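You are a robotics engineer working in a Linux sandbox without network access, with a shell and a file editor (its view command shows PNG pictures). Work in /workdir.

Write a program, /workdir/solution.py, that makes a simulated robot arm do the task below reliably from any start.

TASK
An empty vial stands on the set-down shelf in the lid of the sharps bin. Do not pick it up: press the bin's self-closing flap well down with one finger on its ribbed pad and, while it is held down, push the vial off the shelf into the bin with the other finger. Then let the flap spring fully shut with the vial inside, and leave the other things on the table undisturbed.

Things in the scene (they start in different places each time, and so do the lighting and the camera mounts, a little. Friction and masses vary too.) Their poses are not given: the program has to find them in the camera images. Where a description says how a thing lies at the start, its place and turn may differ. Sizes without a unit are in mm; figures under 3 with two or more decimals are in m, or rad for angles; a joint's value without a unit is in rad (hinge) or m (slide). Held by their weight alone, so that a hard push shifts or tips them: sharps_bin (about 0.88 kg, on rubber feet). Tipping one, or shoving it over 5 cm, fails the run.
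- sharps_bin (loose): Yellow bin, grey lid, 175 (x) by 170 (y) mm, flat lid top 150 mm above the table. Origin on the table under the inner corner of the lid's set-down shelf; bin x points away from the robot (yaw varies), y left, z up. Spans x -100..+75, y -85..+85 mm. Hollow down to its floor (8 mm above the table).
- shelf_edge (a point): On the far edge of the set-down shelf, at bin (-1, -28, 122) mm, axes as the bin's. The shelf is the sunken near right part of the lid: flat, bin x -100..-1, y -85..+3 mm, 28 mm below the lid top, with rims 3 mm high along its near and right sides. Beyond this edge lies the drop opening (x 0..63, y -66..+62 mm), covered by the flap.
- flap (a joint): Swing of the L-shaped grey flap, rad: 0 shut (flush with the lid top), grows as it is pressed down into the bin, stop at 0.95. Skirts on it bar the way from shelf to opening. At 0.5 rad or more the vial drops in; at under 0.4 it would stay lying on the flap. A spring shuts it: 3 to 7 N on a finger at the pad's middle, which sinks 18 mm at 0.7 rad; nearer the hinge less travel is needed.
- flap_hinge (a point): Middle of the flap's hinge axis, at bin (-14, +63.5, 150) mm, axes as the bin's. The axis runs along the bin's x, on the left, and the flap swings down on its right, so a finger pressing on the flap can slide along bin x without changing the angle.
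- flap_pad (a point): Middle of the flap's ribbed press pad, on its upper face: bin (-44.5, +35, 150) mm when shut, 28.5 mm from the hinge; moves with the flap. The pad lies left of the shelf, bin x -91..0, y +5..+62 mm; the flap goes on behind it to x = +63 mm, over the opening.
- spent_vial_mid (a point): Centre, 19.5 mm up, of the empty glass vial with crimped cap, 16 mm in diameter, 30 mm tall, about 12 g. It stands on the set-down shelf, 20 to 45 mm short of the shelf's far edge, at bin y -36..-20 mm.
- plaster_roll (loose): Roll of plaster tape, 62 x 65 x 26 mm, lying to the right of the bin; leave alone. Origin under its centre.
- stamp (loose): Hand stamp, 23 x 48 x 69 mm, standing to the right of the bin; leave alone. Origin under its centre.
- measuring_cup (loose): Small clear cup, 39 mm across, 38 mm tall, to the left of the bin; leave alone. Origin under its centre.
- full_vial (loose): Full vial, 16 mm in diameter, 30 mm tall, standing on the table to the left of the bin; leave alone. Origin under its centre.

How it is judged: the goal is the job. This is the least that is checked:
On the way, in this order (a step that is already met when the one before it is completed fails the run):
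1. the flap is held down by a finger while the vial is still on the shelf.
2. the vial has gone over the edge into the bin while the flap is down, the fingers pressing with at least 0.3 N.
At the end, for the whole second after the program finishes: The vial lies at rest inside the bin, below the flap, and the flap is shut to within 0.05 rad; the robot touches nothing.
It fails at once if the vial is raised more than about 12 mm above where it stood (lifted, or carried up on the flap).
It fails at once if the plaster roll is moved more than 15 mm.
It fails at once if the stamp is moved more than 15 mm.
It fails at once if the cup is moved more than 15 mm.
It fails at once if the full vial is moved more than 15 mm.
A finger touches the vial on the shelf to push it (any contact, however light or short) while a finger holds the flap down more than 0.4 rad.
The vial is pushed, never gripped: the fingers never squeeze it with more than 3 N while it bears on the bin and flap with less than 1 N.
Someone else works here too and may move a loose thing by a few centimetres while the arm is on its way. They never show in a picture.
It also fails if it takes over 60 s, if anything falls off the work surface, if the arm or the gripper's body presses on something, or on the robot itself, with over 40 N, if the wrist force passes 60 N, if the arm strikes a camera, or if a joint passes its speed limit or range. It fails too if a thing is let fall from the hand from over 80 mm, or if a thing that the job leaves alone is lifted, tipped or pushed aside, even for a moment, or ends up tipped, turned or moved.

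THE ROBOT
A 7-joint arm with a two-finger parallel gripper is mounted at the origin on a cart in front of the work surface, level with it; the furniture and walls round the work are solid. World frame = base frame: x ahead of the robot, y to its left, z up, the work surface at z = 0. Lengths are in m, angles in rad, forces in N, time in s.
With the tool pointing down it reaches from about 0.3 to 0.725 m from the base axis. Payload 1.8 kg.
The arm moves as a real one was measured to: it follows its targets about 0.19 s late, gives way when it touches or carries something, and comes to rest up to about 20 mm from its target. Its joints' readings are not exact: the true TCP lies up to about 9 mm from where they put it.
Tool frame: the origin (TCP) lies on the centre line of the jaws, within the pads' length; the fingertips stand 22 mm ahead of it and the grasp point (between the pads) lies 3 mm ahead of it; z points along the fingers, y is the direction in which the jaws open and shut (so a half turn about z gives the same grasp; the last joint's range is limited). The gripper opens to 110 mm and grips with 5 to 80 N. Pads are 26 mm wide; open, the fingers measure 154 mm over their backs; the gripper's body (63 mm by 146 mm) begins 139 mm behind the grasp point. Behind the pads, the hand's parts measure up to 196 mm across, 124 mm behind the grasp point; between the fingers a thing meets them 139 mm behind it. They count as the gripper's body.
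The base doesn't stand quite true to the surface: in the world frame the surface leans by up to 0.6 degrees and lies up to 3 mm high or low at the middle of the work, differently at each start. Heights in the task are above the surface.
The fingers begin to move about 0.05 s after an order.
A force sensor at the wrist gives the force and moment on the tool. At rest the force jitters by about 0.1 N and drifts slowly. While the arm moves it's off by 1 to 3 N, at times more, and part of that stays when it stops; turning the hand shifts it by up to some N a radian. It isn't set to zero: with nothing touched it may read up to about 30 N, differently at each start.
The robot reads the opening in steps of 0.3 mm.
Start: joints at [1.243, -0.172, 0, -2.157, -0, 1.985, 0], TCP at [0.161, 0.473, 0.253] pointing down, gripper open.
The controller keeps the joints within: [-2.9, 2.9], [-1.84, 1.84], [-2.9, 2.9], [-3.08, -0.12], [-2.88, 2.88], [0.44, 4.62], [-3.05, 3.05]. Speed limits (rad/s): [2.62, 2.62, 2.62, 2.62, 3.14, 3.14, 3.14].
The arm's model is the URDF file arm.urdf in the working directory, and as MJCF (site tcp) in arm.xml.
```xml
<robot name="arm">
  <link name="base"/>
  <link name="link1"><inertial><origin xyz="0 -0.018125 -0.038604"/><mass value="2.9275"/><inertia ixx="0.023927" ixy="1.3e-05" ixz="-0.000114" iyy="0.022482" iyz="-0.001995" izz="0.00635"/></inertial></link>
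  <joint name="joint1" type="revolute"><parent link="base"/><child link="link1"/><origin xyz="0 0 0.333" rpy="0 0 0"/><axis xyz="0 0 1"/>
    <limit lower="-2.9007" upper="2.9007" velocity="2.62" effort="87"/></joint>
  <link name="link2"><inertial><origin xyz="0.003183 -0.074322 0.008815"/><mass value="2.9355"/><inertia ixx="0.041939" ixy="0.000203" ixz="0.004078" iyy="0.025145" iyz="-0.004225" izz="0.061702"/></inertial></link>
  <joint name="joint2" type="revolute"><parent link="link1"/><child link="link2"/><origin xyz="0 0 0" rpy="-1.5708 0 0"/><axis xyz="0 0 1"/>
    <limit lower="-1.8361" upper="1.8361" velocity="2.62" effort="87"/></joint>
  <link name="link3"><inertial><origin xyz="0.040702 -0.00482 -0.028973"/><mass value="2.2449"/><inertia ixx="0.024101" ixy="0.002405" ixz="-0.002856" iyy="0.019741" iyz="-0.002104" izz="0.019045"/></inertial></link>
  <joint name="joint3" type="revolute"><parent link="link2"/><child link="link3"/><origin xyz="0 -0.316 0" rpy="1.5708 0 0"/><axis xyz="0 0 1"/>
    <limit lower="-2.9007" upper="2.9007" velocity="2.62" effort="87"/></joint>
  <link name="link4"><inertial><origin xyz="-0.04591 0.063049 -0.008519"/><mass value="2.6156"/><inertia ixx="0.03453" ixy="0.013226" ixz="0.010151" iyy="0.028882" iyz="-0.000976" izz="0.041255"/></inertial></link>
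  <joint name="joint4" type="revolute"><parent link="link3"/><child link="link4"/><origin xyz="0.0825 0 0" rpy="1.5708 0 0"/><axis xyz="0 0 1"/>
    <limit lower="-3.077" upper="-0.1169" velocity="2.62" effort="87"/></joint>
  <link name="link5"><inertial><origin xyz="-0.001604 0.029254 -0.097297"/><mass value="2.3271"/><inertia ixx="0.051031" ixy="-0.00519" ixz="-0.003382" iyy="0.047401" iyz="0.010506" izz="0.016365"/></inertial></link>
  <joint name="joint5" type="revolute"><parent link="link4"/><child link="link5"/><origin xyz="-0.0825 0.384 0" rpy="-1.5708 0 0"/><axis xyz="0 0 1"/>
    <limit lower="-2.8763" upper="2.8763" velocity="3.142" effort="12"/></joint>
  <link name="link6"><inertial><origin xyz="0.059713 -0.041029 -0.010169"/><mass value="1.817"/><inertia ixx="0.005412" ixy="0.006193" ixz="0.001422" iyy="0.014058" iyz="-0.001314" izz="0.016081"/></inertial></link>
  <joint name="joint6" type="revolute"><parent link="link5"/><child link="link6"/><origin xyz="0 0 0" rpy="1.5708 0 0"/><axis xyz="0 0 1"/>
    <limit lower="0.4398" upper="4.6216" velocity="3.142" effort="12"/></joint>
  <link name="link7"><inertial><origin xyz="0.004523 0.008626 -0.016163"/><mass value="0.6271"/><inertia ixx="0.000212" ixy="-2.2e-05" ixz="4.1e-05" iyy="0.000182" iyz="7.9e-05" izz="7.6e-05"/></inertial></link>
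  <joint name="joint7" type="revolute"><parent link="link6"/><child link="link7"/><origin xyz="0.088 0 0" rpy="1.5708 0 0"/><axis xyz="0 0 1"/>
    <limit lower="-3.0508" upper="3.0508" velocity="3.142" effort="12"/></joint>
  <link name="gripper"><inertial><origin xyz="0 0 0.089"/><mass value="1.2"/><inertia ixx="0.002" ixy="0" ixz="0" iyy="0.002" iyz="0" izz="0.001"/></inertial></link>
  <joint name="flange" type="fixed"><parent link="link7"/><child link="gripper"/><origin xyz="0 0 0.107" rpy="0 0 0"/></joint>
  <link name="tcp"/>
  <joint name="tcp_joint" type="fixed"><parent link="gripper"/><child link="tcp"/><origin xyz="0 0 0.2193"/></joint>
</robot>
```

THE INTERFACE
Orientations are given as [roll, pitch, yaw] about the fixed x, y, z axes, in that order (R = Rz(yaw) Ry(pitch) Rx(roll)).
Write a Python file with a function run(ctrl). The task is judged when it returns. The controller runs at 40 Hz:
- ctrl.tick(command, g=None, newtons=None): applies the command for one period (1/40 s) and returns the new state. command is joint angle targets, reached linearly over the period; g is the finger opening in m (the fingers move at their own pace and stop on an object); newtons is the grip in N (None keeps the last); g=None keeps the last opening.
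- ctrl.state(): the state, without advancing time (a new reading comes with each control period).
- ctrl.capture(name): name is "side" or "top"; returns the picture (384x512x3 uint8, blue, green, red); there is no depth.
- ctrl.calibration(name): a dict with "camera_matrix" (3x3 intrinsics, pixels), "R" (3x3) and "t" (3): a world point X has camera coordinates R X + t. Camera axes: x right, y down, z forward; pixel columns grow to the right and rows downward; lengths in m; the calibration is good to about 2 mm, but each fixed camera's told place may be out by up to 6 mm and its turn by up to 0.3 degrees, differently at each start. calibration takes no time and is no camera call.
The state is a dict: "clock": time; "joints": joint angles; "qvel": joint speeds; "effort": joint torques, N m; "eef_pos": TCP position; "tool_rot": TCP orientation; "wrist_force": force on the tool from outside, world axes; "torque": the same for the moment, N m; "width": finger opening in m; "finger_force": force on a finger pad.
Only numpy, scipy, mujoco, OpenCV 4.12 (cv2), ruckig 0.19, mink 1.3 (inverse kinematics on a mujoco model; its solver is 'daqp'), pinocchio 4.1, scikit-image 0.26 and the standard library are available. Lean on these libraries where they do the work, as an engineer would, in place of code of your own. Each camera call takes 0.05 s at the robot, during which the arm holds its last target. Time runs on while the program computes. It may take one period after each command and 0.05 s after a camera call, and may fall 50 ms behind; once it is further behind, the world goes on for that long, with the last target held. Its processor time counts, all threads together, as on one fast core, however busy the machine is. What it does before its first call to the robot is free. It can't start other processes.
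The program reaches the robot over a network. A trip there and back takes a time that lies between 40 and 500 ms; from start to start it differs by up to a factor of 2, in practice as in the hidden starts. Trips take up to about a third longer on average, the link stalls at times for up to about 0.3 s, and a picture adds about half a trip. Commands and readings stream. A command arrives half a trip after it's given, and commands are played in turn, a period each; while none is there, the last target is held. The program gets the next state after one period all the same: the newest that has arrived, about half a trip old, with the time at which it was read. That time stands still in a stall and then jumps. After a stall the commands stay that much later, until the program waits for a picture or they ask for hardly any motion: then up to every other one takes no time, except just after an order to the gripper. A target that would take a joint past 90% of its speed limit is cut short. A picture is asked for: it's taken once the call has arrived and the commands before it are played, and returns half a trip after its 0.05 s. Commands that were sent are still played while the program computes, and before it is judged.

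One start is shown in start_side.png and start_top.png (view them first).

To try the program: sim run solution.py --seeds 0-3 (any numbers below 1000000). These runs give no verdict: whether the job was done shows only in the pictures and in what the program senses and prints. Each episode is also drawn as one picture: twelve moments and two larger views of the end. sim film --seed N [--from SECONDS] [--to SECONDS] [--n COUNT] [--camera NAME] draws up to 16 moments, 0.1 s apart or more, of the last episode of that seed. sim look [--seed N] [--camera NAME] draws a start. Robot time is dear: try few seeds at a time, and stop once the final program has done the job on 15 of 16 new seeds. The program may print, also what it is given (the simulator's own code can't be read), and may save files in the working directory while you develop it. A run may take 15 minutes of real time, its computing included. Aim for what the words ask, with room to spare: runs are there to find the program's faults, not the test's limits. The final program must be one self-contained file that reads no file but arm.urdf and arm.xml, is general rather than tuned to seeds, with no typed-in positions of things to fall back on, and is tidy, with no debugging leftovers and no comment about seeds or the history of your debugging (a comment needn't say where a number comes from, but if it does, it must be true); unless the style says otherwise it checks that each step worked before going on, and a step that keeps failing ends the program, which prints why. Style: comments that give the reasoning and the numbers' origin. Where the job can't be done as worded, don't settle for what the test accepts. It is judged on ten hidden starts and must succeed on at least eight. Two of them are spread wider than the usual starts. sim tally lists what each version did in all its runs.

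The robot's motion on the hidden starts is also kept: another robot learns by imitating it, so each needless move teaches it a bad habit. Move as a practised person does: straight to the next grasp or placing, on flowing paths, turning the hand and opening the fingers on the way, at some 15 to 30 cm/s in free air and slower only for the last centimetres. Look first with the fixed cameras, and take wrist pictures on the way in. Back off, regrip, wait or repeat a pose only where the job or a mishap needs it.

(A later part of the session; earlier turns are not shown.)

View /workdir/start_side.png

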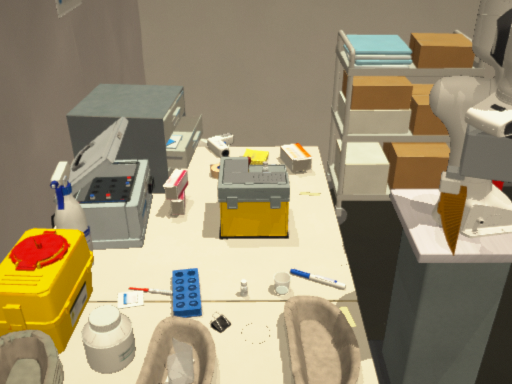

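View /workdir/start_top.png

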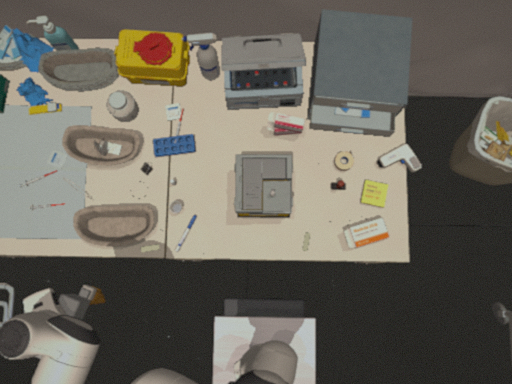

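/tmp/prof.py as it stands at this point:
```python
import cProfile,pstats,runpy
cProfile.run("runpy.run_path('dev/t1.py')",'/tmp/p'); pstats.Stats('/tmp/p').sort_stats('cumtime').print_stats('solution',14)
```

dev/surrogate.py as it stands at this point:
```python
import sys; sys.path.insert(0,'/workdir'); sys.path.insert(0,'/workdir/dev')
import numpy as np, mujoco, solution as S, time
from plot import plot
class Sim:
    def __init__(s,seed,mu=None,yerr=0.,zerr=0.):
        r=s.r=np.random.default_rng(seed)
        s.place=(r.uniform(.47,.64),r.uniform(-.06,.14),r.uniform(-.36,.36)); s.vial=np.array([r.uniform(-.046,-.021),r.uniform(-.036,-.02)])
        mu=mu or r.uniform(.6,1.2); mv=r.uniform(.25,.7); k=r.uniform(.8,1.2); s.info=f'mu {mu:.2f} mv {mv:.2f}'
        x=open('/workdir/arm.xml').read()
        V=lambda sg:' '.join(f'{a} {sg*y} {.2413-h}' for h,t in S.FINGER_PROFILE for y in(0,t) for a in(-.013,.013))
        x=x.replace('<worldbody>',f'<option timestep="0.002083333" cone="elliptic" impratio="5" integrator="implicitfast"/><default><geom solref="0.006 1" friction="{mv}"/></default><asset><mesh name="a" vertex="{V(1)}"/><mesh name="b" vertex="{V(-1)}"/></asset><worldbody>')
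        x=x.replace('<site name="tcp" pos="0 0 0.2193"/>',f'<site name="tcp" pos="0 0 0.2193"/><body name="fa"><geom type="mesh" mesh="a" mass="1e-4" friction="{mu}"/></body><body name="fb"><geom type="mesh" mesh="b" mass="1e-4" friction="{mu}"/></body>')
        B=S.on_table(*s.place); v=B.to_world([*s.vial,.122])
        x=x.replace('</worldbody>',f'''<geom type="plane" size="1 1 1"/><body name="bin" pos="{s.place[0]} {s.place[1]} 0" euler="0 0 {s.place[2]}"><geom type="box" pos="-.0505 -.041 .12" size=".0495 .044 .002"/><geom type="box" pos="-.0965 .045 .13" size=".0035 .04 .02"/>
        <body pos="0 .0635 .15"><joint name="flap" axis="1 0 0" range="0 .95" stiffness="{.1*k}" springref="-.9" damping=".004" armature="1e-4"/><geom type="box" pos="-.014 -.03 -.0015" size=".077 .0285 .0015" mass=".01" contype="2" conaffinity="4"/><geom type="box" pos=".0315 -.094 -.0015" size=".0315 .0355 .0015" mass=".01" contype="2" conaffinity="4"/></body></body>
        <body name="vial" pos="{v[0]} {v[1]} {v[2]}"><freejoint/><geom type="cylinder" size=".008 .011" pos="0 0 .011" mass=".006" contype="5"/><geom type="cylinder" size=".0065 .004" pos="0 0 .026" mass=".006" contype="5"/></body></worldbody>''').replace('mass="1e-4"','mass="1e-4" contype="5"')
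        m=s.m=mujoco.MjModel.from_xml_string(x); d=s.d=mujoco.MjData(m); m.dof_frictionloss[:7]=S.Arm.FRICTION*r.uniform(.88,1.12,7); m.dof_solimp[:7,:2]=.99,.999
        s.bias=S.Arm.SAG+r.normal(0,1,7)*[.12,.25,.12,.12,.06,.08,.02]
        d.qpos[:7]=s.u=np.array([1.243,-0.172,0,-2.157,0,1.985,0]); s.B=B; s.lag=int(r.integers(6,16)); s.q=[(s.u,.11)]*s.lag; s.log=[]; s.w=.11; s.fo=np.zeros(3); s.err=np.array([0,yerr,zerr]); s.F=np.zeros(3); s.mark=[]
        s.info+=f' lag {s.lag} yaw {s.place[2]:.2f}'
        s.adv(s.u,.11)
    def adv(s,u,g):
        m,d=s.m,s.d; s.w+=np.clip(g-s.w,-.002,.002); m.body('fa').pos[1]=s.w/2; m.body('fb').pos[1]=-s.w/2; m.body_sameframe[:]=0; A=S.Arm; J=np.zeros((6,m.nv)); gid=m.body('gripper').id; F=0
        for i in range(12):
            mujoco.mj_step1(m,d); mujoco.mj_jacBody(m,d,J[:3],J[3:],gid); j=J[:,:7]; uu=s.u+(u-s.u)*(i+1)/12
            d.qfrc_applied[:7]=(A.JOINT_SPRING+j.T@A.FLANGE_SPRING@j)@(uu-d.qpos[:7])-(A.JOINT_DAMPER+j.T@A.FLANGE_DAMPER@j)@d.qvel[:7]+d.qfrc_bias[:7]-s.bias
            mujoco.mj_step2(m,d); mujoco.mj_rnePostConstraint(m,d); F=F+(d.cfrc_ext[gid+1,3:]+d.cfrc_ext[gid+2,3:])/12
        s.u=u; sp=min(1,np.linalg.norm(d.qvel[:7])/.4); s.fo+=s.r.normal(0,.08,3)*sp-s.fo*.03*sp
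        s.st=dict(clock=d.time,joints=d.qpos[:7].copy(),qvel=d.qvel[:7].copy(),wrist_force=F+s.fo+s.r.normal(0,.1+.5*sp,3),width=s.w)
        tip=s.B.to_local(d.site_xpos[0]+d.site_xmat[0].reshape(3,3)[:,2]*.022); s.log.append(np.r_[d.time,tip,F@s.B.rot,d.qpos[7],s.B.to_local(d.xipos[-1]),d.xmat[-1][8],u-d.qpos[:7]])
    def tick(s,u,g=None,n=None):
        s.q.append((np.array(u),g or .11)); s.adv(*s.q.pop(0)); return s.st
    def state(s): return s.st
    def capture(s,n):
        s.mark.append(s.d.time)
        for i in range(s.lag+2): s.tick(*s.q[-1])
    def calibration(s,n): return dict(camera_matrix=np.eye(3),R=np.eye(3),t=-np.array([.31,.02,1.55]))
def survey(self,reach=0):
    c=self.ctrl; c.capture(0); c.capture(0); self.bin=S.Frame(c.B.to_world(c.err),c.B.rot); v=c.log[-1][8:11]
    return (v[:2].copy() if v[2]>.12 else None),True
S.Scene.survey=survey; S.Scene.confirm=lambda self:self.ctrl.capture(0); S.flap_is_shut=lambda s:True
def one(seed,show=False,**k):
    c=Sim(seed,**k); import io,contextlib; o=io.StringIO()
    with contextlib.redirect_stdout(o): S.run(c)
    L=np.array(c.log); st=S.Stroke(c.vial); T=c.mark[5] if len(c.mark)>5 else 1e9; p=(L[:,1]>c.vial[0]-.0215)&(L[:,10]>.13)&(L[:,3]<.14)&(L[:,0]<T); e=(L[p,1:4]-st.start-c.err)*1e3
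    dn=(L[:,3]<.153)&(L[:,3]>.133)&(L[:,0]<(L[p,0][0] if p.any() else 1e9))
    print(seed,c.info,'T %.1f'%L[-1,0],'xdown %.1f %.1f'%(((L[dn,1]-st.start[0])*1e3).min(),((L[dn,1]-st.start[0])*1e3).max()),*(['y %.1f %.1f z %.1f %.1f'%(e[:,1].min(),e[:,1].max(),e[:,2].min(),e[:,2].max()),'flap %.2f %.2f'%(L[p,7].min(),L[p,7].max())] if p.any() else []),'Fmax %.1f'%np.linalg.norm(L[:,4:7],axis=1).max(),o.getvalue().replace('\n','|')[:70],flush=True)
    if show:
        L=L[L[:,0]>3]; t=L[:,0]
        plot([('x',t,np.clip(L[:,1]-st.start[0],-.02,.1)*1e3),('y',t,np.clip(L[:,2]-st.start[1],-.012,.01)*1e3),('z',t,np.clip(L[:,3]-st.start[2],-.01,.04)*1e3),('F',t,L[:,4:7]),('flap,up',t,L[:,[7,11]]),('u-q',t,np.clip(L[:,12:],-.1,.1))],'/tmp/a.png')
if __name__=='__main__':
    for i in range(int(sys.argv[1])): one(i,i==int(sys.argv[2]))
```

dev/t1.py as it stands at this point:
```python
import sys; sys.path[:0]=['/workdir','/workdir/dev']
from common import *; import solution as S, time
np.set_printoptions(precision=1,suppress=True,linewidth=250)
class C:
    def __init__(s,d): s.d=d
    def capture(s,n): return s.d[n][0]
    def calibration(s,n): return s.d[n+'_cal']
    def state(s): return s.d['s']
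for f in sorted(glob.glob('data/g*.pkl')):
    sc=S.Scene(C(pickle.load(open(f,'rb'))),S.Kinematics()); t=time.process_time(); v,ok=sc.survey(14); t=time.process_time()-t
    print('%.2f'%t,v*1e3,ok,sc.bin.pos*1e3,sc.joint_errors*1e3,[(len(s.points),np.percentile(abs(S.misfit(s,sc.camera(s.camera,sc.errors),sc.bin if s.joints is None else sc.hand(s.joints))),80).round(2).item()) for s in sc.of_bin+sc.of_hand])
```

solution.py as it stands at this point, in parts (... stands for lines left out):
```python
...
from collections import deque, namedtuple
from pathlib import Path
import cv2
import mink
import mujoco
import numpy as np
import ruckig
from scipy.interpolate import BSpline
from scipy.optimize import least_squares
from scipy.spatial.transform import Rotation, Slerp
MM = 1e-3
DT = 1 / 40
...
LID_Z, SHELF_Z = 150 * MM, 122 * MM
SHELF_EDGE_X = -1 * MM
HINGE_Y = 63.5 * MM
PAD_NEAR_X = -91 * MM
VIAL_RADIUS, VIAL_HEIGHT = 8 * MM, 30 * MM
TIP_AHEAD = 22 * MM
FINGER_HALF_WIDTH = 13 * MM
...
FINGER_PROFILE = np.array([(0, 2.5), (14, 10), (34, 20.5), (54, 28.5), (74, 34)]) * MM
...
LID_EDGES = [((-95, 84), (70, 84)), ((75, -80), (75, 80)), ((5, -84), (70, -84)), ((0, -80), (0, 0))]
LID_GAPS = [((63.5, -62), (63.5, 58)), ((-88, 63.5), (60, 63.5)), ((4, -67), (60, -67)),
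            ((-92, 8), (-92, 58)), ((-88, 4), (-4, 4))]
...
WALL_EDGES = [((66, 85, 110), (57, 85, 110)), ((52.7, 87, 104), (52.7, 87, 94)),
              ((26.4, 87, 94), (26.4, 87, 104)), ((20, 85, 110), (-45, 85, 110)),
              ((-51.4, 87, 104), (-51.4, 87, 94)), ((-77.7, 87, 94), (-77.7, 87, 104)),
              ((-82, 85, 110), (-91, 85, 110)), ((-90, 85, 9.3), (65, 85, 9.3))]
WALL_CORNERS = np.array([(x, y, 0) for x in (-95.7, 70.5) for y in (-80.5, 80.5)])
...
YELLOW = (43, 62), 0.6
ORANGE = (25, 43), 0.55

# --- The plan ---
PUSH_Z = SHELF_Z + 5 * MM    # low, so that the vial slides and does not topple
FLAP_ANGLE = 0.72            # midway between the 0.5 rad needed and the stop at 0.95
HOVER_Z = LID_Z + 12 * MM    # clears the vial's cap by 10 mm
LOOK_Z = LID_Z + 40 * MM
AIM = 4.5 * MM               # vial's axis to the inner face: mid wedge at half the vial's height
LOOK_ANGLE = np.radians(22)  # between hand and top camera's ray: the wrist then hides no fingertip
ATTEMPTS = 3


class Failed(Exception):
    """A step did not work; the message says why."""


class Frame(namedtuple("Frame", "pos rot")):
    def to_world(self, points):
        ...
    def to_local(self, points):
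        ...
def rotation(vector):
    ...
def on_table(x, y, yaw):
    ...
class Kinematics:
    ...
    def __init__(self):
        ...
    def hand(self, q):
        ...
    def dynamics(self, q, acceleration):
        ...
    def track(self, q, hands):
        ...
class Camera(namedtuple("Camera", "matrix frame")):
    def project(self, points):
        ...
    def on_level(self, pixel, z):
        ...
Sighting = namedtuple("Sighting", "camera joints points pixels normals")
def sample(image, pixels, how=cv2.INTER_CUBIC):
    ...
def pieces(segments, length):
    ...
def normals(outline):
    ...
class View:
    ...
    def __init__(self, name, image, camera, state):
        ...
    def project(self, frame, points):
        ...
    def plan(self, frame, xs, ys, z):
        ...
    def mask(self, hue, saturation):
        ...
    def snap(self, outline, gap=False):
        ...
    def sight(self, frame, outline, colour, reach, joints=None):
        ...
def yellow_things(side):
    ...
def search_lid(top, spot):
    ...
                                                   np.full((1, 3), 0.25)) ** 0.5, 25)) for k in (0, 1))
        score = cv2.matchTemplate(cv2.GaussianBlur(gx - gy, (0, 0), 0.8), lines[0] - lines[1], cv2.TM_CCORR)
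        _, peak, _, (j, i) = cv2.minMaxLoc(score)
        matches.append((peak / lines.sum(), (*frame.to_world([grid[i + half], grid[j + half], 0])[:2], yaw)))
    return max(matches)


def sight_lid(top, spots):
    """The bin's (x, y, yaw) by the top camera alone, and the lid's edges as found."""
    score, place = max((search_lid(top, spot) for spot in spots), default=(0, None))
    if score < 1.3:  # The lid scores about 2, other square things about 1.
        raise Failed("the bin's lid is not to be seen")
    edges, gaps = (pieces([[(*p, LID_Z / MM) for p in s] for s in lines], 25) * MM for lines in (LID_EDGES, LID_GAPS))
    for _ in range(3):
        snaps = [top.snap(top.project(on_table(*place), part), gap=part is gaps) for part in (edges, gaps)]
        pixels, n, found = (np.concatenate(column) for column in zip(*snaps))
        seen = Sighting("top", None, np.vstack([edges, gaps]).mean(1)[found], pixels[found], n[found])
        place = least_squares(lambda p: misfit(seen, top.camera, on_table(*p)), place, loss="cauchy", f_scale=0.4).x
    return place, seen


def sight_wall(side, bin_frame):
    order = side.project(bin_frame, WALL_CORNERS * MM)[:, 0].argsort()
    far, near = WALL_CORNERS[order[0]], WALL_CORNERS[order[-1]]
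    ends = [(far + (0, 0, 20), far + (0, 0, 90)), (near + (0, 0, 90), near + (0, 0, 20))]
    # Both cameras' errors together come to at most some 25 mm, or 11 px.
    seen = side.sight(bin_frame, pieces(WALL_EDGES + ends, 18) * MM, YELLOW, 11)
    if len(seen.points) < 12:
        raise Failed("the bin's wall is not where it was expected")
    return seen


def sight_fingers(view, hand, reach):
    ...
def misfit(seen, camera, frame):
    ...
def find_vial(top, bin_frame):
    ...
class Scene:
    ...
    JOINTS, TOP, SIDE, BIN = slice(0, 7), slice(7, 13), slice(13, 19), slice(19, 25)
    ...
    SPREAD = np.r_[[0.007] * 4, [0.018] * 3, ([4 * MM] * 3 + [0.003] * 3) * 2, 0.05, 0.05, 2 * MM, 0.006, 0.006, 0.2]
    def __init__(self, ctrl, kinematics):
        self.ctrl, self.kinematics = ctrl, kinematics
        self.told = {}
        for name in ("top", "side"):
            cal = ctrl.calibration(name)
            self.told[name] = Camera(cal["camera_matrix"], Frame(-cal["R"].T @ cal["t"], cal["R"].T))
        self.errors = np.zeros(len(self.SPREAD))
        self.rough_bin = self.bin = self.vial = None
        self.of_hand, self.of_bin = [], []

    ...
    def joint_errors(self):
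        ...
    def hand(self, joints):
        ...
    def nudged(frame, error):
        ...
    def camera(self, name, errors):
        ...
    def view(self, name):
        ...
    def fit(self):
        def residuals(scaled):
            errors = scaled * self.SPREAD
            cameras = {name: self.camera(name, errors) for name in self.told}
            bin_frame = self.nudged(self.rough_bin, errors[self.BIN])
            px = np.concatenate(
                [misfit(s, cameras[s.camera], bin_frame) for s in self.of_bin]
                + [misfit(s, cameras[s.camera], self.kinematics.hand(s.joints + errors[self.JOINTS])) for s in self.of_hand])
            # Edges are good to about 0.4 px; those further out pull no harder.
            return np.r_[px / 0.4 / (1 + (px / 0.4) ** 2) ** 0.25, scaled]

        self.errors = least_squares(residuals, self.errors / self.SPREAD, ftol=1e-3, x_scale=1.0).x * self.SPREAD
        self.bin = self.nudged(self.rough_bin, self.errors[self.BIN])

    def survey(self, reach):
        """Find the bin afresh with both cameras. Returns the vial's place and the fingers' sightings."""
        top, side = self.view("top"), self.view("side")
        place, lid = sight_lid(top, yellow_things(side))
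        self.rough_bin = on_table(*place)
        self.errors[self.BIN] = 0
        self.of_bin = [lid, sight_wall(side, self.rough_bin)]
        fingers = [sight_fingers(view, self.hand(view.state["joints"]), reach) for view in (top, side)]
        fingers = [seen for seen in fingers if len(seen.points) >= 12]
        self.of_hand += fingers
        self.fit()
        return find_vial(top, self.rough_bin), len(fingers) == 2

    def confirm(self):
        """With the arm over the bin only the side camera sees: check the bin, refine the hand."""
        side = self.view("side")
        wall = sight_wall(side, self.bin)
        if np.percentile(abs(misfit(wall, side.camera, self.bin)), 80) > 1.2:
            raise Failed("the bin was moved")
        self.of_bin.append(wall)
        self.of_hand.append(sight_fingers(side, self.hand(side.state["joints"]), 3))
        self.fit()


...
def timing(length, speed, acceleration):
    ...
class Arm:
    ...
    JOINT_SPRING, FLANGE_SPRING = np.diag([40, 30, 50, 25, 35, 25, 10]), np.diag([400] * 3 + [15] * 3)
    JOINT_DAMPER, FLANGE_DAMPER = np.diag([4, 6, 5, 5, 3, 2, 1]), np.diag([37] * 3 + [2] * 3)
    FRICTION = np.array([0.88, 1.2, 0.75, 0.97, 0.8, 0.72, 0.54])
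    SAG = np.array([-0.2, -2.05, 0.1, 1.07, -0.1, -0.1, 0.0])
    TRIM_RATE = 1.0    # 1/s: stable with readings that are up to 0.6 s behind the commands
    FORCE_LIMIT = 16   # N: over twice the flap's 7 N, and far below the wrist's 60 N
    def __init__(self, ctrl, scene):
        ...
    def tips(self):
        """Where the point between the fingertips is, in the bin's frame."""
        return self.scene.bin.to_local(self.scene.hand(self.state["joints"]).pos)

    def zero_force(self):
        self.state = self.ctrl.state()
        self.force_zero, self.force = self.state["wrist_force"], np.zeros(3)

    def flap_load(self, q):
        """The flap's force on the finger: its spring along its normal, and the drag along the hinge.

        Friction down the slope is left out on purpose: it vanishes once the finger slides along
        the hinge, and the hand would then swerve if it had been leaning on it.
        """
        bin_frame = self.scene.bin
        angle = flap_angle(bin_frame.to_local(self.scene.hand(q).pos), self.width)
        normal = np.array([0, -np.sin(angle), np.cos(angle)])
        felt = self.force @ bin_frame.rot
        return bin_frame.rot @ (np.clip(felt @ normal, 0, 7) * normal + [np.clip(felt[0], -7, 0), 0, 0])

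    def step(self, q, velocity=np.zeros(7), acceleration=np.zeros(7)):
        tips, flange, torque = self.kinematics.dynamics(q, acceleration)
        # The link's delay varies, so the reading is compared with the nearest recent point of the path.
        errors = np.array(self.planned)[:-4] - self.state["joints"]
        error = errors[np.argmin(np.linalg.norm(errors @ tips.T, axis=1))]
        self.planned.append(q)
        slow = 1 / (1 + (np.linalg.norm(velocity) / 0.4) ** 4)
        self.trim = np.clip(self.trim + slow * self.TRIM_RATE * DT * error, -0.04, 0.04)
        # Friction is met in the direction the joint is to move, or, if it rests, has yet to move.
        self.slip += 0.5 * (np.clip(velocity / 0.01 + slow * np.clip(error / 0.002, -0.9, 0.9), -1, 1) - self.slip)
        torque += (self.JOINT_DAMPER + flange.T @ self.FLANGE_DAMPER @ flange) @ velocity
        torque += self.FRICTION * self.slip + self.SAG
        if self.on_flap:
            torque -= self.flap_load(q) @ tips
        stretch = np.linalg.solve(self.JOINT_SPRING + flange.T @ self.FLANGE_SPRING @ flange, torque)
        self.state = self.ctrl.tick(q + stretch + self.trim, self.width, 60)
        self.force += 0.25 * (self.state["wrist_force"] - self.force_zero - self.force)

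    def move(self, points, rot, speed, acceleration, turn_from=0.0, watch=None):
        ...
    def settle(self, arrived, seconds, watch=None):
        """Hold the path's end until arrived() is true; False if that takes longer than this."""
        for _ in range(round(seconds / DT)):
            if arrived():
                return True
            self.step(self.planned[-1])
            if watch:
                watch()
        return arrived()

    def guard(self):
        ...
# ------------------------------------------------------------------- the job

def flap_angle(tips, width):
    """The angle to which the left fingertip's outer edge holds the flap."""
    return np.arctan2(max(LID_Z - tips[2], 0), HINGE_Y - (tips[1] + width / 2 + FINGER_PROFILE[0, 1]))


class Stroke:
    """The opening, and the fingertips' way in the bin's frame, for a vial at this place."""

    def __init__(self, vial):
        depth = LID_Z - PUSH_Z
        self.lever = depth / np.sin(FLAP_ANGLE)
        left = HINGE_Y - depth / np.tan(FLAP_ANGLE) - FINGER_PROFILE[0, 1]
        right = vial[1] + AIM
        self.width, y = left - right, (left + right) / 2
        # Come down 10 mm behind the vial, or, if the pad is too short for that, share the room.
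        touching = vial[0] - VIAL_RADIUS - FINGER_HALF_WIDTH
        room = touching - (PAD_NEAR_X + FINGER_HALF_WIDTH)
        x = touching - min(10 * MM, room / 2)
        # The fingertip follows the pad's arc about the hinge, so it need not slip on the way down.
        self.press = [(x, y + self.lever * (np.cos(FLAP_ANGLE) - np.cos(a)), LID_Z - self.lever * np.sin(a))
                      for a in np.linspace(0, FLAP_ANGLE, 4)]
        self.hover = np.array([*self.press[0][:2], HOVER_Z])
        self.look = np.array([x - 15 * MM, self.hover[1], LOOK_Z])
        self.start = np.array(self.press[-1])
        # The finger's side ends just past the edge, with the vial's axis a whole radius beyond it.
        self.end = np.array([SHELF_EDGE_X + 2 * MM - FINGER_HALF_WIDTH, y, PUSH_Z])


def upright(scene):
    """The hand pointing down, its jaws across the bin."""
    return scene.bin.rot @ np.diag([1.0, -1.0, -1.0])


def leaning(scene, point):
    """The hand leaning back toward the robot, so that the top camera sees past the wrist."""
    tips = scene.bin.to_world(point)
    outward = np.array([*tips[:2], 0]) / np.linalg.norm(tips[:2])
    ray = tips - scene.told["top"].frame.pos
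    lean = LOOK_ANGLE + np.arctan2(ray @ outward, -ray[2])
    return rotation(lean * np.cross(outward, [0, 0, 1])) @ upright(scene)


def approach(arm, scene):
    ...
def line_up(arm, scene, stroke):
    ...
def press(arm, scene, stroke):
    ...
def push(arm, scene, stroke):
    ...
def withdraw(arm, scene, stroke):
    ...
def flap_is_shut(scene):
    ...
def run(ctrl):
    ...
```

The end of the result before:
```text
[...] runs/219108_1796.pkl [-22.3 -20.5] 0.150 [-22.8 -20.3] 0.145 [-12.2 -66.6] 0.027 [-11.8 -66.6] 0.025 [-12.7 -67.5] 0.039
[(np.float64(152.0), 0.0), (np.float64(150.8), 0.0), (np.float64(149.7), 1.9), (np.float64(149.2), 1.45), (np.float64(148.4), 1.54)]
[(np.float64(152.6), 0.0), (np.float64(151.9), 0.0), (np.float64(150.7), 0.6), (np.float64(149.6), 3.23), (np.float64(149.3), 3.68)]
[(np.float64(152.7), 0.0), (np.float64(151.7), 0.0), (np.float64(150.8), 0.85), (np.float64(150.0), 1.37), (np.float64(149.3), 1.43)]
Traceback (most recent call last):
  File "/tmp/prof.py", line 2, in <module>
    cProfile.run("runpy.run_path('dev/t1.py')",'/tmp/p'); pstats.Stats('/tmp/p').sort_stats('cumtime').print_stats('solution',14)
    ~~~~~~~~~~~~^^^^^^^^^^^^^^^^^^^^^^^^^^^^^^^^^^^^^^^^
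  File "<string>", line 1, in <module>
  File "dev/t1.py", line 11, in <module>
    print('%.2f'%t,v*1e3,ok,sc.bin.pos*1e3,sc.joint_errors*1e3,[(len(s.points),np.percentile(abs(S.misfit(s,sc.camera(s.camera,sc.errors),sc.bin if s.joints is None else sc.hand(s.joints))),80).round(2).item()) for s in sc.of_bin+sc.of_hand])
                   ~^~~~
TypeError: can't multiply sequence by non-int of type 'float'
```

```bash
cd /workdir; python - <<'E'
s=open('solution.py').read()
def rep(a,b):
    global s
    assert s.count(a)==1,a
    s=s.replace(a,b)
def between(a,b,new):
    global s
    i=s.index(a); j=s.index(b,i) if b else len(s)
    s=s[:i]+new+s[j:]

rep("""LOOK_Z = LID_Z + 40 * MM
""","""LOOK_AT = np.array([-105, 0, 190]) * MM  # just short of the lid, so the hand hides none of the shelf
""")
between("def sight_lid","def sight_wall",'''def lid_pieces(lines):
    return pieces([[(*end, LID_Z / MM) for end in line] for line in lines], 25) * MM


def fit_lid(top, place):
    """Refine (x, y, yaw) by the top camera alone. Also gives the lid's lines and the share that fit."""
    edges, gaps = lid_pieces(LID_EDGES), lid_pieces(LID_GAPS)
    for _ in range(3):
        snaps = [top.snap(top.project(on_table(*place), part), gap=part is gaps) for part in (edges, gaps)]
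        pixels, n, found = (np.concatenate(column) for column in zip(*snaps))
        if found.sum() < 10:
            return place, None, 0.0
        seen = Sighting("top", None, np.vstack([edges, gaps]).mean(1)[found], pixels[found], n[found])
        fit = least_squares(lambda p: misfit(seen, top.camera, on_table(*p)), place, loss="cauchy", f_scale=0.4, ftol=1e-3)
        place = fit.x
    return place, seen, np.sum(abs(fit.fun) < 0.7) / len(found)


def sight_lid(top, side, last_place):
    """The bin's (x, y, yaw) and its lid's lines: where it last was, or else by a search."""
    if last_place is not None:
        place, seen, share = fit_lid(top, last_place)
        if share > 0.65:
            return place, seen
    score, place = max((search_lid(top, spot) for spot in yellow_things(side)), default=(0, None))
    if score > 1.2:  # The whole lid scores about 2, other square things about 1.
        place, seen, share = fit_lid(top, place)
        if share > 0.4:
            return place, seen
    raise Failed("the bin's lid is not to be seen")


def flap_is_shut(top, place):
    """The flap's free end, which sinks furthest, must lie between the lid's thin gaps."""
    free_end = top.project(on_table(*place), lid_pieces([((63.5, -62), (63.5, 10)), ((4, -67), (60, -67))]))
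    pixels, _, found = top.snap(free_end, gap=True)
    return np.mean(found & (np.linalg.norm(pixels - free_end.mean(1), axis=1) < 1.0)) > 0.5


''')
rep("self.rough_bin = self.bin = self.vial = None","self.place = self.bin = self.top = None")
rep("bin_frame = self.nudged(self.rough_bin, errors[self.BIN])","bin_frame = self.nudged(on_table(*self.place), errors[self.BIN])")
rep("self.bin = self.nudged(self.rough_bin, self.errors[self.BIN])","self.bin = self.nudged(on_table(*self.place), self.errors[self.BIN])")
between("    def survey","    def confirm",'''    def survey(self, reach):
        """Look with both cameras and fit again. True if both saw the fingers, sought within reach px."""
        self.top, side = self.view("top"), self.view("side")
        self.place, lid = sight_lid(self.top, side, self.place)
        self.errors[self.BIN] = 0
        self.of_bin = [lid, sight_wall(side, on_table(*self.place))]
        fingers = [sight_fingers(view, self.hand(view.state["joints"]), reach) for view in (self.top, side)]
        fingers = [seen for seen in fingers if len(seen.points) >= 12]
        self.of_hand += fingers
        self.fit()
        return len(fingers) == 2

    def vial(self):
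        """The vial's (x, y) on the shelf in the last survey, or None."""
        spot, contrast = find_vial(self.top, on_table(*self.place))
        return spot if contrast > 0.07 else None  # A cap shows 0.13 or more, the bare shelf under 0.05.

''')
between("    def flap_load","    def step",'''    def flap_load(self, q, velocity):
        """The force the flap is expected to put on the finger: its spring, and the drag of sliding."""
        bin_frame = self.scene.bin
        tips = bin_frame.to_local(self.scene.hand(q).pos)
        angle = flap_angle(tips, self.width)
        spring = np.interp(angle, [0, 0.02, FLAP_ANGLE], [0, *self.FLAP_SPRING])
        drag = self.FLAP_FRICTION * np.clip((velocity @ bin_frame.rot)[0] / 0.004, 0, 1)
        return bin_frame.rot @ (spring * np.array([-drag, -np.sin(angle), np.cos(angle)]))

''')
rep("""        if self.on_flap:
            torque -= self.flap_load(q) @ tips
""","""        if self.on_flap:
            torque -= self.flap_load(q, tips @ velocity) @ tips
""")
rep("""    TRIM_RATE""","""    # Felt at the wrist on this stroke: N at first touch and when held down, and drag per N.
    FLAP_SPRING, FLAP_FRICTION = (2.9, 4.8), 0.65
    TRIM_RATE""")
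between("class Stroke","def leaning",'''class Stroke:
    """The opening, the hand's turn and the fingertips' way, in the bin's frame, for a vial at this place."""

    def __init__(self, vial):
        depth = LID_Z - PUSH_Z
        lever = depth / np.sin(FLAP_ANGLE)
        left = HINGE_Y - depth / np.tan(FLAP_ANGLE) - FINGER_PROFILE[0, 1]
        right = vial[1] + AIM
        # The left finger must come down clear of the lid's near rim, the right one behind the
        # vial. If that leaves under 12 mm of room, the jaws are set askew, the left one ahead.
        touching = vial[0] - VIAL_RADIUS - FINGER_HALF_WIDTH
        room = touching - (PAD_NEAR_X + FINGER_HALF_WIDTH)
        lead = max(12 * MM - room, 0)
        skew = np.arctan2(lead, left - right)
        if skew > 0.4 or left - right > 100 * MM:
            raise Failed("the vial stands where no finger can get behind it")
        right += FINGER_HALF_WIDTH * np.sin(skew)
        self.width = np.hypot(left - right, lead)
        self.rot = rotation([0, 0, -skew]) @ DOWN
        x, y = touching - min(10 * MM, (room + lead) / 2) + lead / 2, (left + right) / 2
        # The fingertip follows the pad's arc about the hinge, so it need not slip on the way down.
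        self.arc = np.array([(x, y + lever * (np.cos(FLAP_ANGLE) - np.cos(a)), LID_Z - lever * np.sin(a))
                             for a in np.linspace(0, FLAP_ANGLE, 4)])
        self.hover = np.array([x, self.arc[0, 1], HOVER_Z])
        # The finger's side ends just past the edge, with the vial's axis a whole radius beyond it.
        self.end = np.array([SHELF_EDGE_X + 2 * MM - FINGER_HALF_WIDTH + lead / 2, y, PUSH_Z])


''')
rep("ATTEMPTS = 3","DOWN = np.diag([1.0, -1.0, -1.0])  # the hand pointing down, its jaws across the bin\nATTEMPTS = 3")
between("def leaning",None,'''def leaning(scene):
    """The hand at LOOK_AT, leaning back toward the robot so that the top camera sees past the wrist."""
    tips = scene.bin.to_world(LOOK_AT)
    outward = np.array([*tips[:2], 0]) / np.linalg.norm(tips[:2])
    ray = tips - scene.told["top"].frame.pos
    lean = LOOK_ANGLE + np.arctan2(ray @ outward, -ray[2])
    return rotation(lean * np.cross(outward, [0, 0, 1])) @ scene.bin.rot @ DOWN


def look(arm, scene):
    """Look from LOOK_AT, following the bin if it was moved so that the view is spoilt. Gives the vial or None."""
    for _ in range(ATTEMPTS):
        fingers_seen = scene.survey(reach=9)
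        vial = scene.vial()
        in_place = np.linalg.norm(scene.bin.to_local(scene.hand(arm.planned[-1]).pos) - LOOK_AT) < 20 * MM
        if fingers_seen and (in_place or vial is not None):
            return vial
        arm.move([LOOK_AT], leaning(scene), 0.15, 0.4)
    raise Failed("the cameras cannot see the fingers beside the shelf")


def line_up(arm, scene, stroke):
    arm.width = stroke.width
    arm.move([stroke.hover + (0, 0, 20 * MM), stroke.hover], scene.bin.rot @ stroke.rot, 0.2, 0.5)
    scene.confirm()


def press(arm, scene, stroke):
    arm.zero_force()
    arm.on_flap = True
    arm.move(stroke.arc, scene.bin.rot @ stroke.rot, 0.05, 0.15, watch=arm.guard)

    def held_down():
        tips = arm.tips()
        return (flap_angle(tips, stroke.width) > 0.6 and arm.state["finger_force"] > 0.5
                and abs(tips[1] - stroke.end[1]) < 3 * MM)

    if not arm.settle(held_down, 3.0, arm.guard):
        raise Failed("the flap is not held down with the other finger behind the vial")


def push(arm, scene, stroke):
    arm.move([stroke.end], scene.bin.rot @ stroke.rot, 0.035, 0.1, watch=arm.guard)
    # The reading that shows the end reached comes a trip late, which gives the vial time to fall.
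    if not arm.settle(lambda: arm.tips()[0] > stroke.end[0] - 2 * MM, 3.0, arm.guard):
        raise Failed("the push stopped short of the edge")


def withdraw(arm, scene, stroke):
    """Rise along the flap's arc, so that it shuts gently, and draw back to look at the shelf."""
    x, _, z = scene.bin.to_local(scene.hand(arm.planned[-1]).pos)
    way = [(x, arc_y, arc_z) for _, arc_y, arc_z in stroke.arc[::-1] if arc_z > z + 2 * MM]
    arm.move(way + [(x, stroke.hover[1], LOOK_AT[2]), LOOK_AT], leaning(scene), 0.18, 0.15, turn_from=0.2)
    arm.on_flap = False


def dispose(arm, scene):
    scene.survey(reach=14)
    vial = scene.vial()
    if vial is None:
        raise Failed("there is no vial on the shelf")
    arm.width = Stroke(vial).width
    arm.move([LOOK_AT], leaning(scene), 0.3, 0.7)
    seen = look(arm, scene)
    for _ in range(ATTEMPTS):
        # The hand's shadow may hide the cap; the vial is then taken to stand where it stood.
        vial = vial if seen is None else seen
        stroke = Stroke(vial)
        pushed = False
        try:
            line_up(arm, scene, stroke)
            press(arm, scene, stroke)
            pushed = True
            push(arm, scene, stroke)
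        except Failed as failure:
            print(f"Backing off: {failure}.")
        withdraw(arm, scene, stroke)
        seen = look(arm, scene)
        if pushed and seen is None:
            if not flap_is_shut(scene.top, scene.place):
                raise Failed("the vial has left the shelf, but the flap has not shut")
            return
        print("The vial is still on the shelf.")
    raise Failed(f"{ATTEMPTS} attempts have failed")


def run(ctrl):
    scene = Scene(ctrl, Kinematics())
    try:
        dispose(Arm(ctrl, scene), scene)
        print("Done: the vial has left the shelf and the flap is shut.")
    except Failed as failure:
        print(f"Stopped: {failure}.")
''')
open('solution.py','w').write(s)

s=open('dev/surrogate.py').read()
rep("v=c.log[-1][8:11]\n    return (v[:2].copy() if v[2]>.12 else None),True","return True\nS.Scene.vial=lambda s:(s.ctrl.log[-1][8:10].copy() if s.ctrl.log[-1][10]>.12 else None)")
rep("S.flap_is_shut=lambda s:True","S.flap_is_shut=lambda *s:True")
rep("width=s.w)","width=s.w,finger_force=np.linalg.norm(F)/2)")
rep("st=S.Stroke(c.vial);","st=S.Stroke(c.vial); st.start=st.arc[-1];")
rep("r.uniform(.6,1.2)","r.uniform(.4,1.1)"); rep("k=r.uniform(.8,1.2); s.info=f'","k=r.uniform(.85,1.35); s.info=f'k {k:.2f} "); rep("r.uniform(-.046,-.021)","r.uniform(-.055,-.019)")
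open('dev/surrogate.py','w').write(s)
E
sed -i 's/v,ok=sc.survey(14);/ok=sc.survey(14); v=sc.vial(); print(S.flap_is_shut(sc.top,sc.place),end=" ");/' dev/t1.py; python /tmp/prof.py | tail -32;  python dev/surrogate.py 14 2
```

View /tmp/a.png

```text
True 0.64 [-29.1 -23.6] True [559.6  29.1  -0.3] [-1.3  1.3 -1.4 -0.2  3.1  3.7  1.6] [(37, 0.42), (27, 0.1), (27, 0.42), (26, 0.3)]
True 0.61 [-41.2 -29.5] True [589.4  -2.9  -0.5] [ 1.6 -2.6  1.5  1.4  4.3 -4.  -2.9] [(37, 0.24), (23, 0.18), (27, 0.57), (26, 0.22)]
True 0.69 [-28.2 -27.8] True [615.6 126.8  -0.8] [-0.3 -0.9 -0.6 -0.4 11.9 -6.1  4.3] [(36, 0.47), (27, 0.23), (23, 0.38), (26, 0.22)]
True 0.68 [-19.1 -26. ] True [571.4   9.    1. ] [ 3.4  3.   3.4 -3.2  4.  -8.7 -0.8] [(35, 0.57), (23, 0.2), (28, 0.22), (27, 0.2)]
True 0.58 [-35.4 -20.7] True [595.8  83.9   1.3] [ 0.8  1.1  0.7 -2.3  7.2  0.5  4. ] [(35, 0.53), (26, 0.15), (26, 0.48), (26, 0.17)]
True 0.59 [-22.1 -30.8] True [540.8 124.2   0.6] [  1.4  -2.7   1.3  -0.5   7.2 -14.8   0.2] [(37, 0.52), (23, 0.19), (26, 0.31), (25, 0.24)]
True 0.59 [-26.  -22.1] True [515.8 -48.7  -0.9] [-1.1 -0.8 -1.5  2.1  6.5 -1.4 -6.7] [(32, 0.21), (24, 0.26), (26, 0.63), (27, 0.19)]
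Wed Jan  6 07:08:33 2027    /tmp/p

         1056598 function calls (1038206 primitive calls) in 11.450 seconds

   Ordered by: cumulative time
   List reduced from 2920 to 55 due to restriction <'solution'>
   List reduced from 55 to 14 due to restriction <14>

   ncalls  tottime  percall  cumtime  percall filename:lineno(function)
        7    0.072    0.010   44.831    6.404 /workdir/solution.py:87(__init__)
       10    0.001    0.000    7.003    0.700 /workdir/solution.py:390(survey)
       10    0.000    0.000    5.178    0.518 /workdir/solution.py:260(sight_lid)
       20    0.000    0.000    4.876    0.244 /workdir/solution.py:266(<genexpr>)
       10    0.081    0.008    4.876    0.488 /workdir/solution.py:221(search_lid)
        1    0.000    0.000    2.574    2.574 /workdir/solution.py:1(<module>)
      530    0.015    0.000    1.548    0.003 /workdir/solution.py:175(plan)
       10    0.000    0.000    1.024    0.102 /workdir/solution.py:376(fit)
     1854    0.006    0.000    0.863    0.000 /workdir/solution.py:172(project)
     1716    0.095    0.000    0.837    0.000 /workdir/solution.py:377(residuals)
      710    0.014    0.000    0.831    0.001 /workdir/solution.py:145(sample)
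       20    0.012    0.001    0.650    0.033 /workdir/solution.py:292(sight_fingers)
     9261    0.381    0.000    0.649    0.000 /workdir/solution.py:131(project)
       30    0.121    0.004    0.619    0.021 /workdir/solution.py:197(sight)


0 k 1.21 mu 1.04 mv 0.52 lag 6 yaw -0.33 T 13.8 xdown -0.1 -0.1 y -1.4 0.2 z -1.2 1.0 flap 0.73 0.79 Fmax 9.0 Done: the vial has left the shelf and the flap is shut.|
1 k 1.05 mu 0.70 mv 0.62 lag 10 yaw -0.26 T 10.6 xdown -0.1 -0.0 y 0.3 0.5 z 0.3 0.8 flap 0.71 0.72 Fmax 6.3 Done: the vial has left the shelf and the flap is shut.|
2 k 0.88 mu 0.91 mv 0.33 lag 12 yaw 0.23 T 12.1 xdown -0.9 -0.9 y 0.2 0.8 z -1.9 0.2 flap 0.75 0.80 Fmax 6.1 Done: the vial has left the shelf and the flap is shut.|
3 k 0.93 mu 0.70 mv 0.47 lag 15 yaw 0.22 T 12.2 xdown -0.3 -0.2 y 0.5 0.9 z -0.7 0.2 flap 0.72 0.75 Fmax 5.6 Done: the vial has left the shelf and the flap is shut.|
4 k 0.94 mu 0.66 mv 0.61 lag 8 yaw 0.34 T 11.7 xdown -0.1 -0.0 y -0.3 0.1 z -0.5 0.4 flap 0.74 0.76 Fmax 5.7 Done: the vial has left the shelf and the flap is shut.|
5 k 0.87 mu 0.67 mv 0.43 lag 9 yaw 0.01 T 11.3 xdown -1.0 -0.9 y 0.3 0.8 z -0.0 0.2 flap 0.72 0.73 Fmax 5.1 Done: the vial has left the shelf and the flap is shut.|
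6 k 1.01 mu 0.84 mv 0.55 lag 13 yaw -0.09 T 14.5 xdown -0.2 -0.1 y 0.0 0.6 z -1.0 0.2 flap 0.72 0.75 Fmax 6.5 Done: the vial has left the shelf and the flap is shut.|
7 k 1.26 mu 1.01 mv 0.25 lag 14 yaw 0.20 T 14.9 xdown 0.4 0.5 y -0.0 0.4 z -1.1 0.4 flap 0.72 0.75 Fmax 8.9 Done: the vial has left the shelf and the flap is shut.|
8 k 1.04 mu 0.67 mv 0.45 lag 14 yaw -0.13 T 11.5 xdown 0.3 0.3 y 0.1 0.3 z 0.8 1.1 flap 0.70 0.71 Fmax 6.0 Done: the vial has left the shelf and the flap is shut.|
9 k 1.31 mu 1.04 mv 0.64 lag 14 yaw 0.07 T 14.9 xdown -0.7 -0.7 y -0.7 0.4 z -0.3 0.5 flap 0.70 0.74 Fmax 9.3 Done: the vial has left the shelf and the flap is shut.|
10 k 1.27 mu 0.50 mv 0.56 lag 12 yaw 0.24 T 12.5 xdown -0.6 -0.6 y -1.4 -0.3 z -0.5 2.2 flap 0.67 0.74 Fmax 7.2 Done: the vial has left the shelf and the flap is shut.|
11 k 0.91 mu 1.05 mv 0.28 lag 9 yaw 0.07 T 14.2 xdown 0.2 0.3 y 0.2 0.6 z -2.6 0.7 flap 0.75 0.82 Fmax 6.9 Done: the vial has left the shelf and the flap is shut.|
12 k 0.91 mu 0.56 mv 0.55 lag 10 yaw -0.22 T 11.1 xdown 0.1 0.2 y 0.2 0.7 z -0.0 0.6 flap 0.73 0.74 Fmax 5.2 Done: the vial has left the shelf and the flap is shut.|
13 k 0.85 mu 1.06 mv 0.53 lag 9 yaw 0.22 T 14.4 xdown -0.0 0.0 y 0.1 0.8 z -1.3 0.2 flap 0.72 0.76 Fmax 6.3 Backing off: the push stopped short of the edge.|Done: the vial has le
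```

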